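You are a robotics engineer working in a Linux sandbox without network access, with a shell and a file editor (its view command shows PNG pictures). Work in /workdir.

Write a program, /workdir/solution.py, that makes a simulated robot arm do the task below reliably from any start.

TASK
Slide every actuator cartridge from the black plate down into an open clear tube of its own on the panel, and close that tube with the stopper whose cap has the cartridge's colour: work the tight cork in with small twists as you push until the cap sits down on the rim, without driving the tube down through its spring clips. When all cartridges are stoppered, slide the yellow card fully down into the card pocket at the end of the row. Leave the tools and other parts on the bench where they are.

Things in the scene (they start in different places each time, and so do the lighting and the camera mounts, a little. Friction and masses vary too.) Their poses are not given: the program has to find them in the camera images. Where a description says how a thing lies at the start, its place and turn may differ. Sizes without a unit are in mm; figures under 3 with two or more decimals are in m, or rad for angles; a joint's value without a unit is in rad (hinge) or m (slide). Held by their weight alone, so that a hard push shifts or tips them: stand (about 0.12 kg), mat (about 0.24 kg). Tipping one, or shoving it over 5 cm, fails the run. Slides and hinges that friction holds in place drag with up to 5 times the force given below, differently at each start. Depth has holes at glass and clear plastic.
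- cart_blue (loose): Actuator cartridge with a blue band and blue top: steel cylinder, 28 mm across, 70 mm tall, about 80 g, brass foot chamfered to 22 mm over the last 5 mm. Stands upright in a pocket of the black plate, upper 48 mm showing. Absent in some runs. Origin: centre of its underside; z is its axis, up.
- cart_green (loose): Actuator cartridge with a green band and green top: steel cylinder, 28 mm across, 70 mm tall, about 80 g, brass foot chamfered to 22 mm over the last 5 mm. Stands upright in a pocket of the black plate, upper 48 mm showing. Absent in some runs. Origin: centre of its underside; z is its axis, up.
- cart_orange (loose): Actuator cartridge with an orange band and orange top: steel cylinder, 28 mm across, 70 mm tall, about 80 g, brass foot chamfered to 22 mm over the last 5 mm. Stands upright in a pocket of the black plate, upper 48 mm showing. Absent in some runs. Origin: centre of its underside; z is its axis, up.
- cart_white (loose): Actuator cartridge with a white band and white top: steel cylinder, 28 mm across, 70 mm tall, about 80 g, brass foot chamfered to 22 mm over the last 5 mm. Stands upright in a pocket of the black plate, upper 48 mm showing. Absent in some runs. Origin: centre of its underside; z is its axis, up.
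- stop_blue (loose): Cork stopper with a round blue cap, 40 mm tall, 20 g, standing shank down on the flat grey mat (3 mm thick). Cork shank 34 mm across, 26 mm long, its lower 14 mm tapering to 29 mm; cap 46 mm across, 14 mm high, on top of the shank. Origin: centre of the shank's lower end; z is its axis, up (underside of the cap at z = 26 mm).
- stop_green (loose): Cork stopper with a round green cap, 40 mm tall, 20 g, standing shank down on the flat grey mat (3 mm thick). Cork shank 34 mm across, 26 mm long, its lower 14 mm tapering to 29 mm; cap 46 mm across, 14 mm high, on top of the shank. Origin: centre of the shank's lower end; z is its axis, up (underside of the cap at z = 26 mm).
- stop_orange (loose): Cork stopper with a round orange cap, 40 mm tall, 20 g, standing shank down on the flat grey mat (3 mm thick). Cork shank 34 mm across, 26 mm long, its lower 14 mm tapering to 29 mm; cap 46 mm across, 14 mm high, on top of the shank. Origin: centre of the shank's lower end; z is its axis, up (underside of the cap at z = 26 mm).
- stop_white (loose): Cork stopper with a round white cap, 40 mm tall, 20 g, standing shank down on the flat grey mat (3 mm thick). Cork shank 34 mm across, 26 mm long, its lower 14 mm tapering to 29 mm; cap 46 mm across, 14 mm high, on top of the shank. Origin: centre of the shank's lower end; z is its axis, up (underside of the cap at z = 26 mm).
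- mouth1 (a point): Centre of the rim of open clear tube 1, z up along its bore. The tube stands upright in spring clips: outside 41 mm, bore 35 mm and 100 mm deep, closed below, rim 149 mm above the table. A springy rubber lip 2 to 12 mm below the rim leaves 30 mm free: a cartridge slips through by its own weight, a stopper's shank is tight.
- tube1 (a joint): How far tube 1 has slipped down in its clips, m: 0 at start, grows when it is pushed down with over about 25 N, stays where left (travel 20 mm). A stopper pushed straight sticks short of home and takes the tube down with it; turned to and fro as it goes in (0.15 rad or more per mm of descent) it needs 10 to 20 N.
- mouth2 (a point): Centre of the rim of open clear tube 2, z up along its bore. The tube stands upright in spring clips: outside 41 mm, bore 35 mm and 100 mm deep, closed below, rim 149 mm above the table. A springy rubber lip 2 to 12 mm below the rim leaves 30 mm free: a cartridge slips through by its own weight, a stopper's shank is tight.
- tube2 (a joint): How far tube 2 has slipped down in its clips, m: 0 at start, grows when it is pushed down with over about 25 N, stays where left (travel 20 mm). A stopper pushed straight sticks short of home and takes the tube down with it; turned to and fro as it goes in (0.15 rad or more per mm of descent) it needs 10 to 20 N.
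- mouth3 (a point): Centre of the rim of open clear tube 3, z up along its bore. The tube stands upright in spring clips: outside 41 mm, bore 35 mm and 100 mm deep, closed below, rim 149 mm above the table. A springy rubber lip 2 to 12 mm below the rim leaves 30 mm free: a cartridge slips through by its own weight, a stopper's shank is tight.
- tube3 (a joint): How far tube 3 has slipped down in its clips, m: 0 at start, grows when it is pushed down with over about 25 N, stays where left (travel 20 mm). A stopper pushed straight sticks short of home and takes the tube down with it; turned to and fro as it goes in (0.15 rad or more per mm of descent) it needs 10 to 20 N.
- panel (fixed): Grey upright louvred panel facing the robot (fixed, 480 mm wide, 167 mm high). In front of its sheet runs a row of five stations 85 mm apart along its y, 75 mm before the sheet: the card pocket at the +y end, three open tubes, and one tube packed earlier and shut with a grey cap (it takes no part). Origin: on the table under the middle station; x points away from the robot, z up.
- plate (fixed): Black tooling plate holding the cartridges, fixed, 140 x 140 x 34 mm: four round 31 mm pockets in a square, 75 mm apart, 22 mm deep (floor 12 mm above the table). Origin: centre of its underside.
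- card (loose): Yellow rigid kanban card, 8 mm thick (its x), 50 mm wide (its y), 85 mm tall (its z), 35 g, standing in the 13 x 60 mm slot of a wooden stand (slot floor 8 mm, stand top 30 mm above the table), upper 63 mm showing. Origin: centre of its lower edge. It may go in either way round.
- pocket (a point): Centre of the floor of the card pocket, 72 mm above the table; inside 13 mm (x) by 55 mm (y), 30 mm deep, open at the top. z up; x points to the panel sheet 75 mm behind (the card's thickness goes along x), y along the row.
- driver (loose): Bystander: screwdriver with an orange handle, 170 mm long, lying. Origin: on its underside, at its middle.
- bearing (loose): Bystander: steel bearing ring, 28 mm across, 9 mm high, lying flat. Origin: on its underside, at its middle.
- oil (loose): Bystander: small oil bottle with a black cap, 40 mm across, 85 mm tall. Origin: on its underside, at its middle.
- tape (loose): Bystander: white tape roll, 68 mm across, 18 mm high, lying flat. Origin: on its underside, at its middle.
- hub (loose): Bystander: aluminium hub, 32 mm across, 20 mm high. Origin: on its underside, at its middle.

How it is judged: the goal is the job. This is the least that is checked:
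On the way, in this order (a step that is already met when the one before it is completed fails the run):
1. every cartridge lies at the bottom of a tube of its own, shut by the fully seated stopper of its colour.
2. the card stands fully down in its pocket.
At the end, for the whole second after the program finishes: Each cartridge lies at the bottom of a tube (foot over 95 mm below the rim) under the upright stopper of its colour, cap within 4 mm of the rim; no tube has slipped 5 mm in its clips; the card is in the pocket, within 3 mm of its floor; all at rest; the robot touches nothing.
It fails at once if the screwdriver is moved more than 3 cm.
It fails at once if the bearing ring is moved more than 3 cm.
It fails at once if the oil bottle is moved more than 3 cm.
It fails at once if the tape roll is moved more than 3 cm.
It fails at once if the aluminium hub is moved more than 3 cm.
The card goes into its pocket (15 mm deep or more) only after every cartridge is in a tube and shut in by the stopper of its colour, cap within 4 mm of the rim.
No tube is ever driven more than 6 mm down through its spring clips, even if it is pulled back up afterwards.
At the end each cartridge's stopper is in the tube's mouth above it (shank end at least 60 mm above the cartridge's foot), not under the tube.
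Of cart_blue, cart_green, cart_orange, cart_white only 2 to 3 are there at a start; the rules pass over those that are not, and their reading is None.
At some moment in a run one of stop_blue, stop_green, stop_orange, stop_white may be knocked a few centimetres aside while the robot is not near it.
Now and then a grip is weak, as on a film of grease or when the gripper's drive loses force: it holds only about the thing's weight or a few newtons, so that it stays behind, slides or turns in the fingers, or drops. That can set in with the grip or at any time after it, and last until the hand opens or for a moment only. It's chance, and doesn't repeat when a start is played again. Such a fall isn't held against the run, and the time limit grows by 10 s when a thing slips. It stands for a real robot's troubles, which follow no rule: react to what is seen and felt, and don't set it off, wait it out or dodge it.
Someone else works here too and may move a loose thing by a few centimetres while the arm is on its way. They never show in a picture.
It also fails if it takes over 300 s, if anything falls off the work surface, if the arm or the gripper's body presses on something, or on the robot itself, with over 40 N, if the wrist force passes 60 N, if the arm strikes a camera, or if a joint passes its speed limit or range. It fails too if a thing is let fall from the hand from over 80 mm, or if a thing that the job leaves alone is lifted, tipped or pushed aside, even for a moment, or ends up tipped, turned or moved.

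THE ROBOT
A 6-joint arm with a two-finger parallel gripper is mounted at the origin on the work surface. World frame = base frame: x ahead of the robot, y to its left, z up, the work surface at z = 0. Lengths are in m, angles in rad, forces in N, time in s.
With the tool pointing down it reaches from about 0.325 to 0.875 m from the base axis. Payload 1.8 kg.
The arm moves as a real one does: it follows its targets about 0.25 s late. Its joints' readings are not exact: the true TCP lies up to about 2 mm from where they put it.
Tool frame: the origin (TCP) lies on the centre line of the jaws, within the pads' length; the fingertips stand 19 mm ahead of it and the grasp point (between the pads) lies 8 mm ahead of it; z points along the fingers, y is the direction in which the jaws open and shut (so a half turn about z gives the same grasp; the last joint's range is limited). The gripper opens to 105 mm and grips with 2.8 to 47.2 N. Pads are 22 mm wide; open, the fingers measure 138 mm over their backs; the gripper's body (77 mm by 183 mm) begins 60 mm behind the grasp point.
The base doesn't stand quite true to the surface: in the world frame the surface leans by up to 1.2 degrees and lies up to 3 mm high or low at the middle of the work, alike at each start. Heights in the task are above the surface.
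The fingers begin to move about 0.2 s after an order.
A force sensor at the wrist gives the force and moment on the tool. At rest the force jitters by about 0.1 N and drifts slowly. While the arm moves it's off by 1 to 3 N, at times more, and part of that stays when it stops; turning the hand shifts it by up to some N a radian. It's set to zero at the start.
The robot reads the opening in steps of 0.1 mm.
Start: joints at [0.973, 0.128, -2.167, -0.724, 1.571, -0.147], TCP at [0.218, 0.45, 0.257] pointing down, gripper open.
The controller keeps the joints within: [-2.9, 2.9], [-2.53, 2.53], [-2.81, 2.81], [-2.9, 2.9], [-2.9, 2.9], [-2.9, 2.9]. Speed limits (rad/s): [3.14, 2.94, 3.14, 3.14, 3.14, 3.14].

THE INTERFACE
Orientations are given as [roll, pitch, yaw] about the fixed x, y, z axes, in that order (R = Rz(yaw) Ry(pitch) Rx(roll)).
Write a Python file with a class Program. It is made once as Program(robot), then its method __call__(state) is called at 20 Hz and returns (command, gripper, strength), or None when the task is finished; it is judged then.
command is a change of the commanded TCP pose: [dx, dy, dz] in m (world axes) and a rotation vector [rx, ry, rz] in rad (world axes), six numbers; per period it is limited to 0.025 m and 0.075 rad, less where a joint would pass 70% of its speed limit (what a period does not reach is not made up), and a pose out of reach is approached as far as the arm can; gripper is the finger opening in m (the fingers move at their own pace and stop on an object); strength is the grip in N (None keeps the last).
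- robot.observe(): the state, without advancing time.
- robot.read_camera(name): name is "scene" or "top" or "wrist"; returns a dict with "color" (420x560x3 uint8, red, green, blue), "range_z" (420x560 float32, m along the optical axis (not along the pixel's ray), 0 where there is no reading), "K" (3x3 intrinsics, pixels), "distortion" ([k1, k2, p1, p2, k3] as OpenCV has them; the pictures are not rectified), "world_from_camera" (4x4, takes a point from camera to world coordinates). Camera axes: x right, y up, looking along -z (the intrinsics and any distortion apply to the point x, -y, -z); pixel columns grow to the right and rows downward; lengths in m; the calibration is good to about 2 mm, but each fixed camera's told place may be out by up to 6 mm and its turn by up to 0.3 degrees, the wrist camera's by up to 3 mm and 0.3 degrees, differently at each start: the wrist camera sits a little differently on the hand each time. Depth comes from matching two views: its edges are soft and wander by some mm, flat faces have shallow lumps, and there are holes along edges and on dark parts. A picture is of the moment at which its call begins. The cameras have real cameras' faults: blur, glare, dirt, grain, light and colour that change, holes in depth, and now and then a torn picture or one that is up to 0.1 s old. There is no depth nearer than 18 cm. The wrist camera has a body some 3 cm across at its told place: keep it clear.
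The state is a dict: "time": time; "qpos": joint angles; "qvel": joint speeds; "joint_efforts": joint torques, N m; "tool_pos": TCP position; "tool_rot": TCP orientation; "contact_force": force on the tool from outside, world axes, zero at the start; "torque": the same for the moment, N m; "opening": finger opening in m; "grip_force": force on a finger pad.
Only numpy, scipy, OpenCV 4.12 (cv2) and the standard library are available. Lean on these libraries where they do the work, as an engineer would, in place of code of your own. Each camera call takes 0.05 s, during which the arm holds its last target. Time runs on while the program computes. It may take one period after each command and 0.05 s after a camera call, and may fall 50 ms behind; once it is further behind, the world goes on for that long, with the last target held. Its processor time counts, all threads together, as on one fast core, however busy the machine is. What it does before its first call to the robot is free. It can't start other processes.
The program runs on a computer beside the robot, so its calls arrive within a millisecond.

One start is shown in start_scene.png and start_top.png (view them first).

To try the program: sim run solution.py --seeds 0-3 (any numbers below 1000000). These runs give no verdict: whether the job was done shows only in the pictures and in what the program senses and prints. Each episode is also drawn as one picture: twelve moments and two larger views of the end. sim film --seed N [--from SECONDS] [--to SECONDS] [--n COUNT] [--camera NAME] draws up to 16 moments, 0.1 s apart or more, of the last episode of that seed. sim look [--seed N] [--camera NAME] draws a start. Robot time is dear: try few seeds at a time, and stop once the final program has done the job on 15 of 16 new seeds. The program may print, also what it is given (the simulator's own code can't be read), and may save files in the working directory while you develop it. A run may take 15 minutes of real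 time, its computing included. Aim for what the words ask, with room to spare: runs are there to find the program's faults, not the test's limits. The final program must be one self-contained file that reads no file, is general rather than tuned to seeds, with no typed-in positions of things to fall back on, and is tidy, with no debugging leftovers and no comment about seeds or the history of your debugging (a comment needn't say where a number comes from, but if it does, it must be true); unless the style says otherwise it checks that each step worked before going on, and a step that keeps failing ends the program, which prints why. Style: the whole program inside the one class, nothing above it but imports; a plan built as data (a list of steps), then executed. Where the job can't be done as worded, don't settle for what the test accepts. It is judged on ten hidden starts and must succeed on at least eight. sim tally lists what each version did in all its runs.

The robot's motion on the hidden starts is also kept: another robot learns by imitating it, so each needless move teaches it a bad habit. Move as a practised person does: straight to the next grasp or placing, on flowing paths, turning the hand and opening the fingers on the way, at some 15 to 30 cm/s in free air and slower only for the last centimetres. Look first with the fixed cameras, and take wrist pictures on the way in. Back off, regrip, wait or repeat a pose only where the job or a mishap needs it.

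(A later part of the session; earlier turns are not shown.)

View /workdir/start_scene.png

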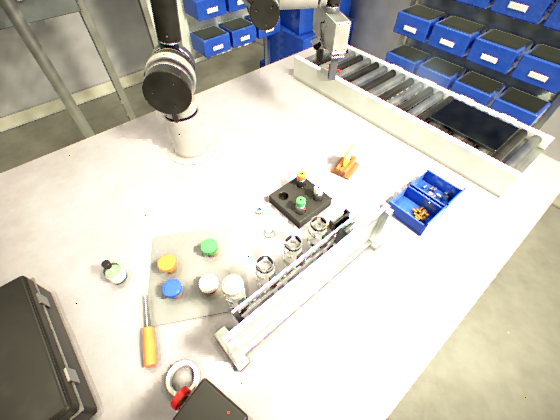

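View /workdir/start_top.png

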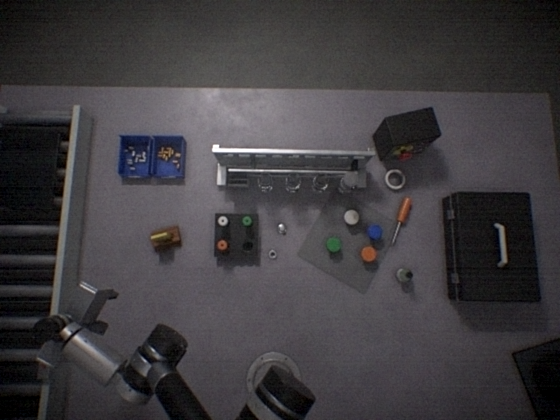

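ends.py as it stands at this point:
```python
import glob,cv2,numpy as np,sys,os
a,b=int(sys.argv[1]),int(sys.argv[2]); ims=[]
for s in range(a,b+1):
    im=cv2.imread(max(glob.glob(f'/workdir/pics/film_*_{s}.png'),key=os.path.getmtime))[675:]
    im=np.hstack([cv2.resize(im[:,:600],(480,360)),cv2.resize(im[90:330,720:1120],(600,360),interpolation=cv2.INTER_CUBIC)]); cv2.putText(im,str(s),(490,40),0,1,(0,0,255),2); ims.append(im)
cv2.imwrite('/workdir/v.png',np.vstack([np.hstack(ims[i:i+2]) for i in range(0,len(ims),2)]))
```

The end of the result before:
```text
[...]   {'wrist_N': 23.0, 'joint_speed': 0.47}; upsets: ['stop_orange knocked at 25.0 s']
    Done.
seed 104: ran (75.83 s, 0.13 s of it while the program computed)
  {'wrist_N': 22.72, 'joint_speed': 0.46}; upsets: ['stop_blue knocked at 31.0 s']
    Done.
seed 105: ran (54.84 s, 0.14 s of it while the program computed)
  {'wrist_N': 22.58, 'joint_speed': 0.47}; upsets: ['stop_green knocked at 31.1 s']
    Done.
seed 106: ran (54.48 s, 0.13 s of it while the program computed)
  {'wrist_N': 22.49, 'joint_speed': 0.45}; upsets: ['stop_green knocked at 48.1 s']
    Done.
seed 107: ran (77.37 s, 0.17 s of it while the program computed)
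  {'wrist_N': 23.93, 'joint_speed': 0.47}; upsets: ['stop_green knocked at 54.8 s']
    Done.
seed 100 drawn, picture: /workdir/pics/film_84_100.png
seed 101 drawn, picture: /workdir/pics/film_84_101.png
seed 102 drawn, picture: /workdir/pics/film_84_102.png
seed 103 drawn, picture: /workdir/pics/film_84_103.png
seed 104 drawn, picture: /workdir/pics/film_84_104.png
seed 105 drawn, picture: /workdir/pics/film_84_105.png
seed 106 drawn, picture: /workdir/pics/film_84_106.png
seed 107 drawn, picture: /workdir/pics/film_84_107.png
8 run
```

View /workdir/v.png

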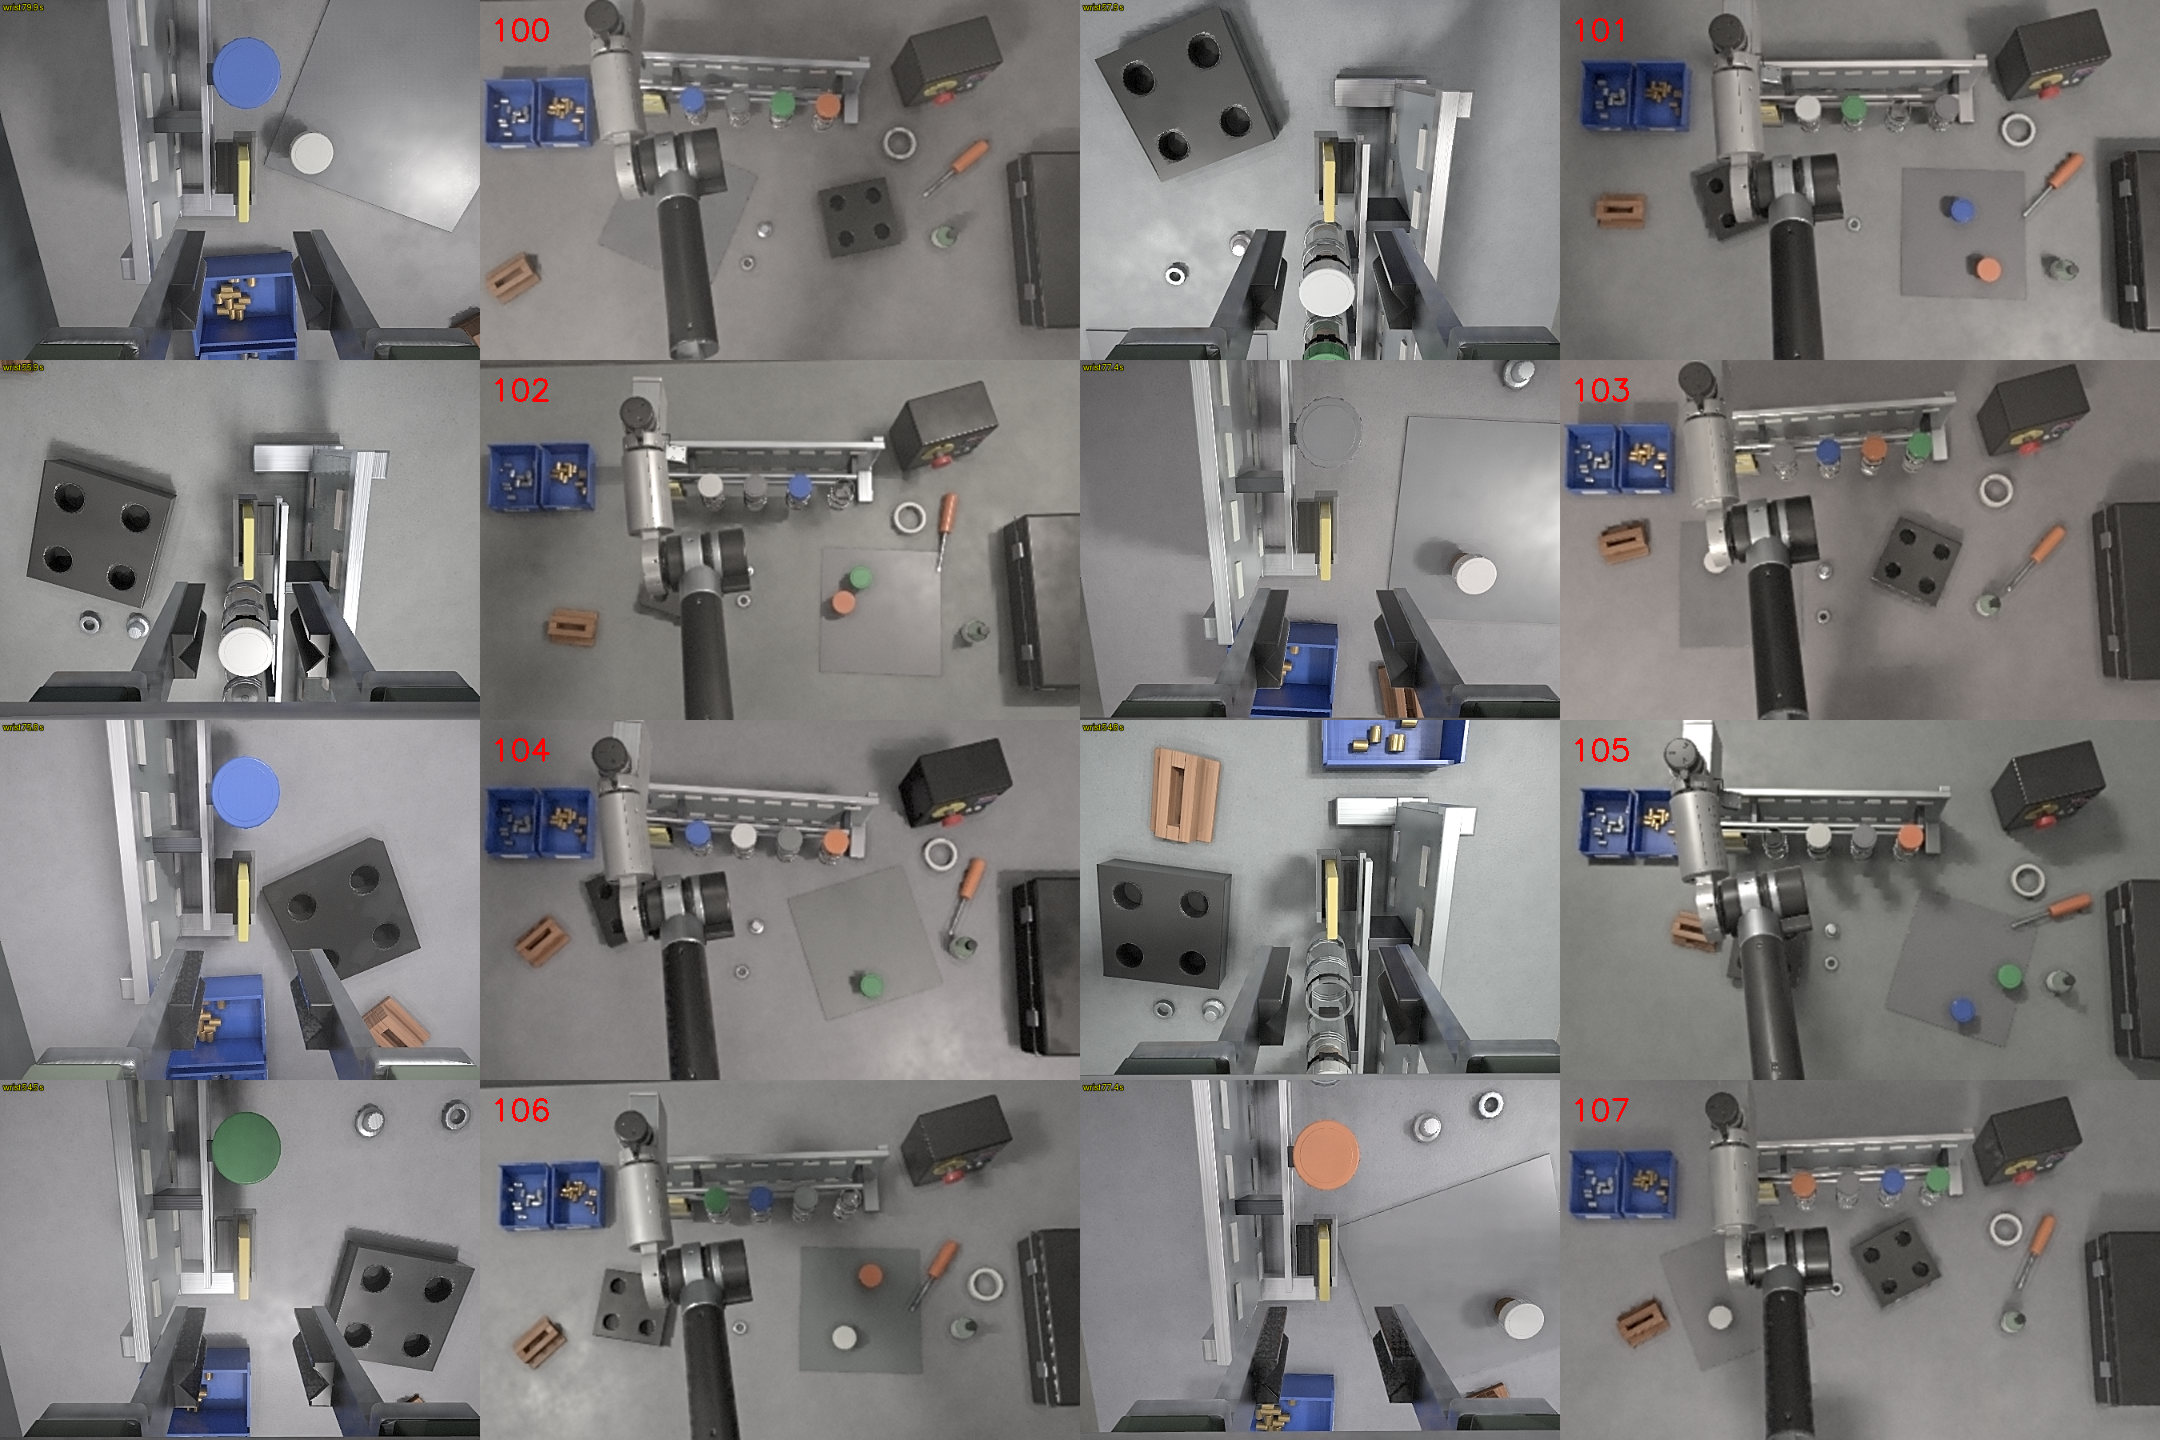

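```bash
cd /workdir && sim run solution.py --seeds 108-115 | sed 's/peaks (.*): //' | grep -v printed; python3 ends.py 108 115
```

```text
seed 108: ran (74.38 s, 0.13 s of it while the program computed)
  {'wrist_N': 23.9, 'joint_speed': 0.46}; upsets: ['stop_green knocked at 64.7 s']
    Done.
seed 109: ran (53.33 s, 0.13 s of it while the program computed)
  {'wrist_N': 24.76, 'joint_speed': 0.45}
    Done.
seed 110: ran (79.4 s, 0.15 s of it while the program computed)
  {'wrist_N': 25.39, 'joint_speed': 0.46}; upsets: ['stop_orange knocked at 52.1 s']
    Done.
seed 111: ran (53.98 s, 0.12 s of it while the program computed)
  {'wrist_N': 23.94, 'joint_speed': 0.45}; upsets: ['stop_blue knocked at 13.7 s']
    Done.
seed 112: ran (80.1 s, 0.15 s of it while the program computed)
  {'wrist_N': 25.06, 'joint_speed': 0.46}; upsets: ['stop_blue knocked at 57.4 s']
    Done.
seed 113: ran (77.67 s, 0.17 s of it while the program computed)
  {'wrist_N': 24.0, 'joint_speed': 0.46}
    Done.
seed 114: ran (56.13 s, 0.13 s of it while the program computed)
  {'wrist_N': 27.08, 'joint_speed': 0.45}; upsets: ['stop_blue knocked at 9.5 s']
    Done.
seed 115: ran (54.5 s, 0.15 s of it while the program computed)
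  {'wrist_N': 26.03, 'joint_speed': 0.46}; upsets: ['stop_blue knocked at 36.5 s']
    Done.
seed 108 drawn, picture: /workdir/pics/film_92_108.png
seed 109 drawn, picture: /workdir/pics/film_92_109.png
seed 110 drawn, picture: /workdir/pics/film_92_110.png
seed 111 drawn, picture: /workdir/pics/film_92_111.png
seed 112 drawn, picture: /workdir/pics/film_92_112.png
seed 113 drawn, picture: /workdir/pics/film_92_113.png
seed 114 drawn, picture: /workdir/pics/film_92_114.png
seed 115 drawn, picture: /workdir/pics/film_92_115.png
8 run
```

View /workdir/v.png

```bash
cd /workdir && sim tally | tail -40; cat ends.py
```

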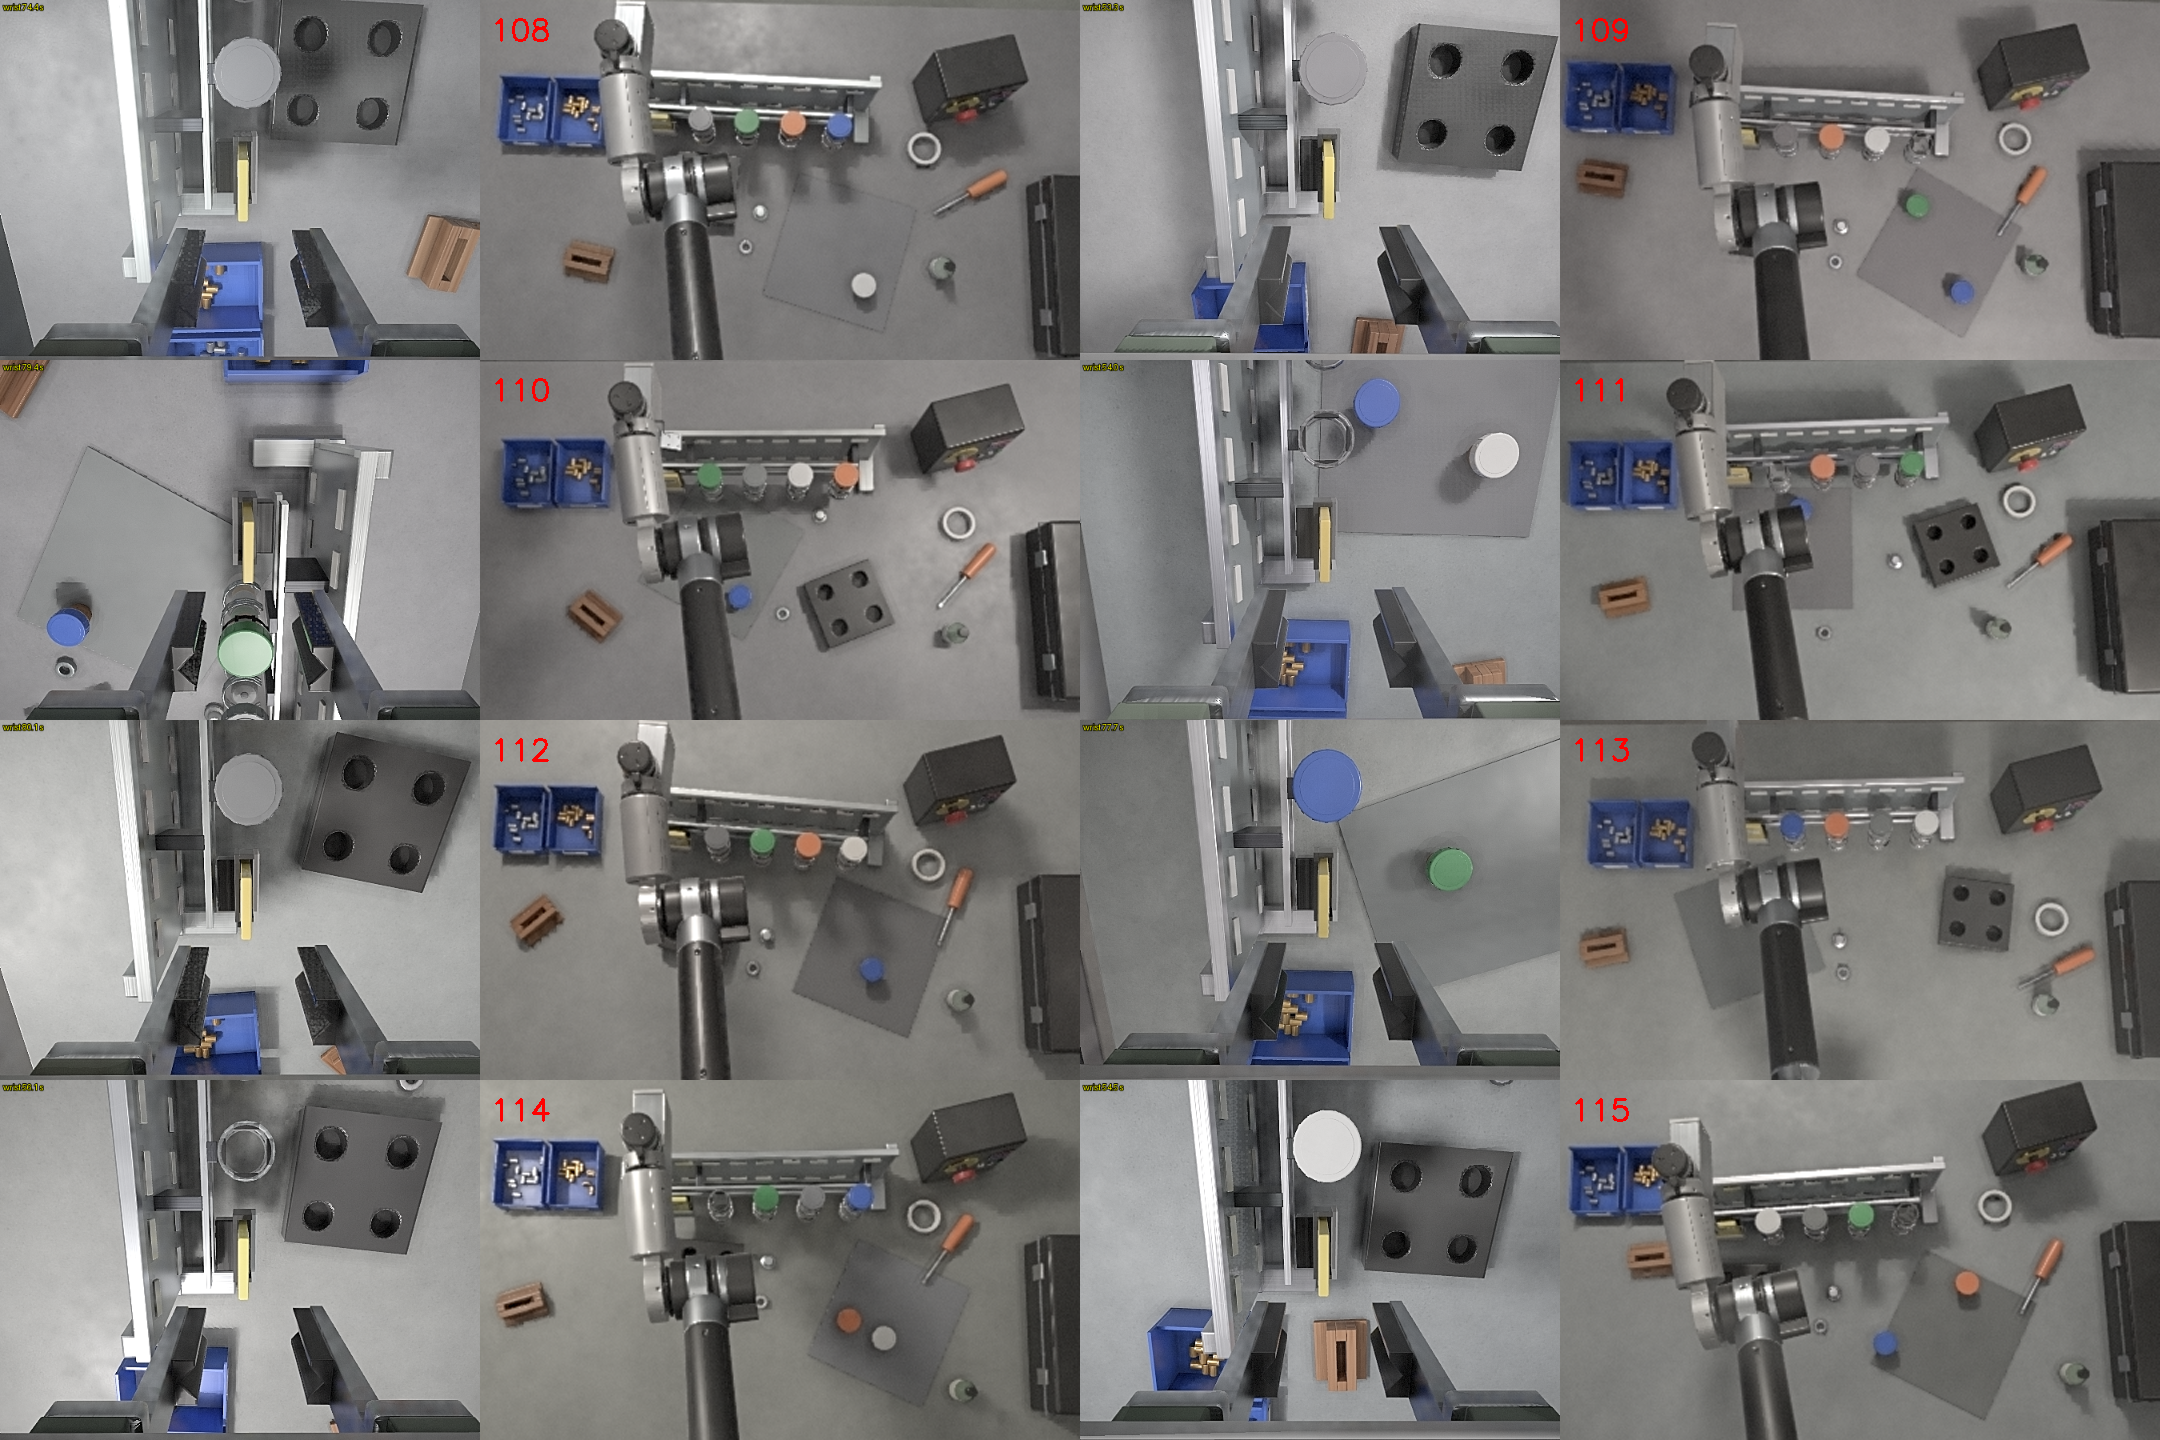

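```text
versions 1-1: 2 runs
version 2, grab.py: 12 runs, on seeds 0-11; peak wrist force 0 N, highest fall 0 mm, largest shift of a thing to be left alone 0 mm
version 3, ex1.py: 1 runs, on seeds 0; peak wrist force 27 N, highest fall 37 mm, largest shift of a thing to be left alone 0 mm
version 4, grab2.py: 16 runs, on seeds 12-27; peak wrist force 1 N, highest fall 0 mm, largest shift of a thing to be left alone 0 mm
version 5, dev.py: 2 runs, on seeds 0-1; peak wrist force 29 N, highest fall 31 mm, largest shift of a thing to be left alone 2 mm
version 6, dev.py: 17 runs, on seeds 1-17; peak wrist force 30 N, highest fall 39 mm, largest shift of a thing to be left alone 4 mm
version 7, t1.py: 1 runs, on seeds 1; peak wrist force 17 N, highest fall 26 mm, largest shift of a thing to be left alone 2 mm
version 8, t2.py: 6 runs, on seeds 12-17; peak wrist force 1 N, highest fall 0 mm, largest shift of a thing to be left alone 0 mm
version 9, t3.py: 3 runs, on seeds 12-14; peak wrist force 24 N, highest fall 0 mm, largest shift of a thing to be left alone 0 mm
version 10, t4.py: 4 runs, on seeds 18-21; peak wrist force 7 N, highest fall 144 mm, largest shift of a thing to be left alone 6 mm
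version 11, t5.py: 8 runs, on seeds 18-21; peak wrist force 26 N, highest fall 107 mm, largest shift of a thing to be left alone 31 mm
version 12, t5.py: 4 runs, on seeds 21-24; peak wrist force 25 N, highest fall 117 mm, largest shift of a thing to be left alone 6 mm
version 13, solution.py as it stands: 16 runs, on seeds 100-115; peak wrist force 27 N, highest fall 38 mm, largest shift of a thing to be left alone 3 mm
import glob,cv2,numpy as np,sys,os
a,b=int(sys.argv[1]),int(sys.argv[2]); ims=[]
for s in range(a,b+1):
    im=cv2.imread(max(glob.glob(f'/workdir/pics/film_*_{s}.png'),key=os.path.getmtime))[675:]
    im=np.hstack([cv2.resize(im[:,:600],(480,360)),cv2.resize(im[90:330,720:1120],(600,360),interpolation=cv2.INTER_CUBIC)]); cv2.putText(im,str(s),(490,40),0,1,(0,0,255),2); ims.append(im)
cv2.imwrite('/workdir/v.png',np.vstack([np.hstack(ims[i:i+2]) for i in range(0,len(ims),2)]))
```

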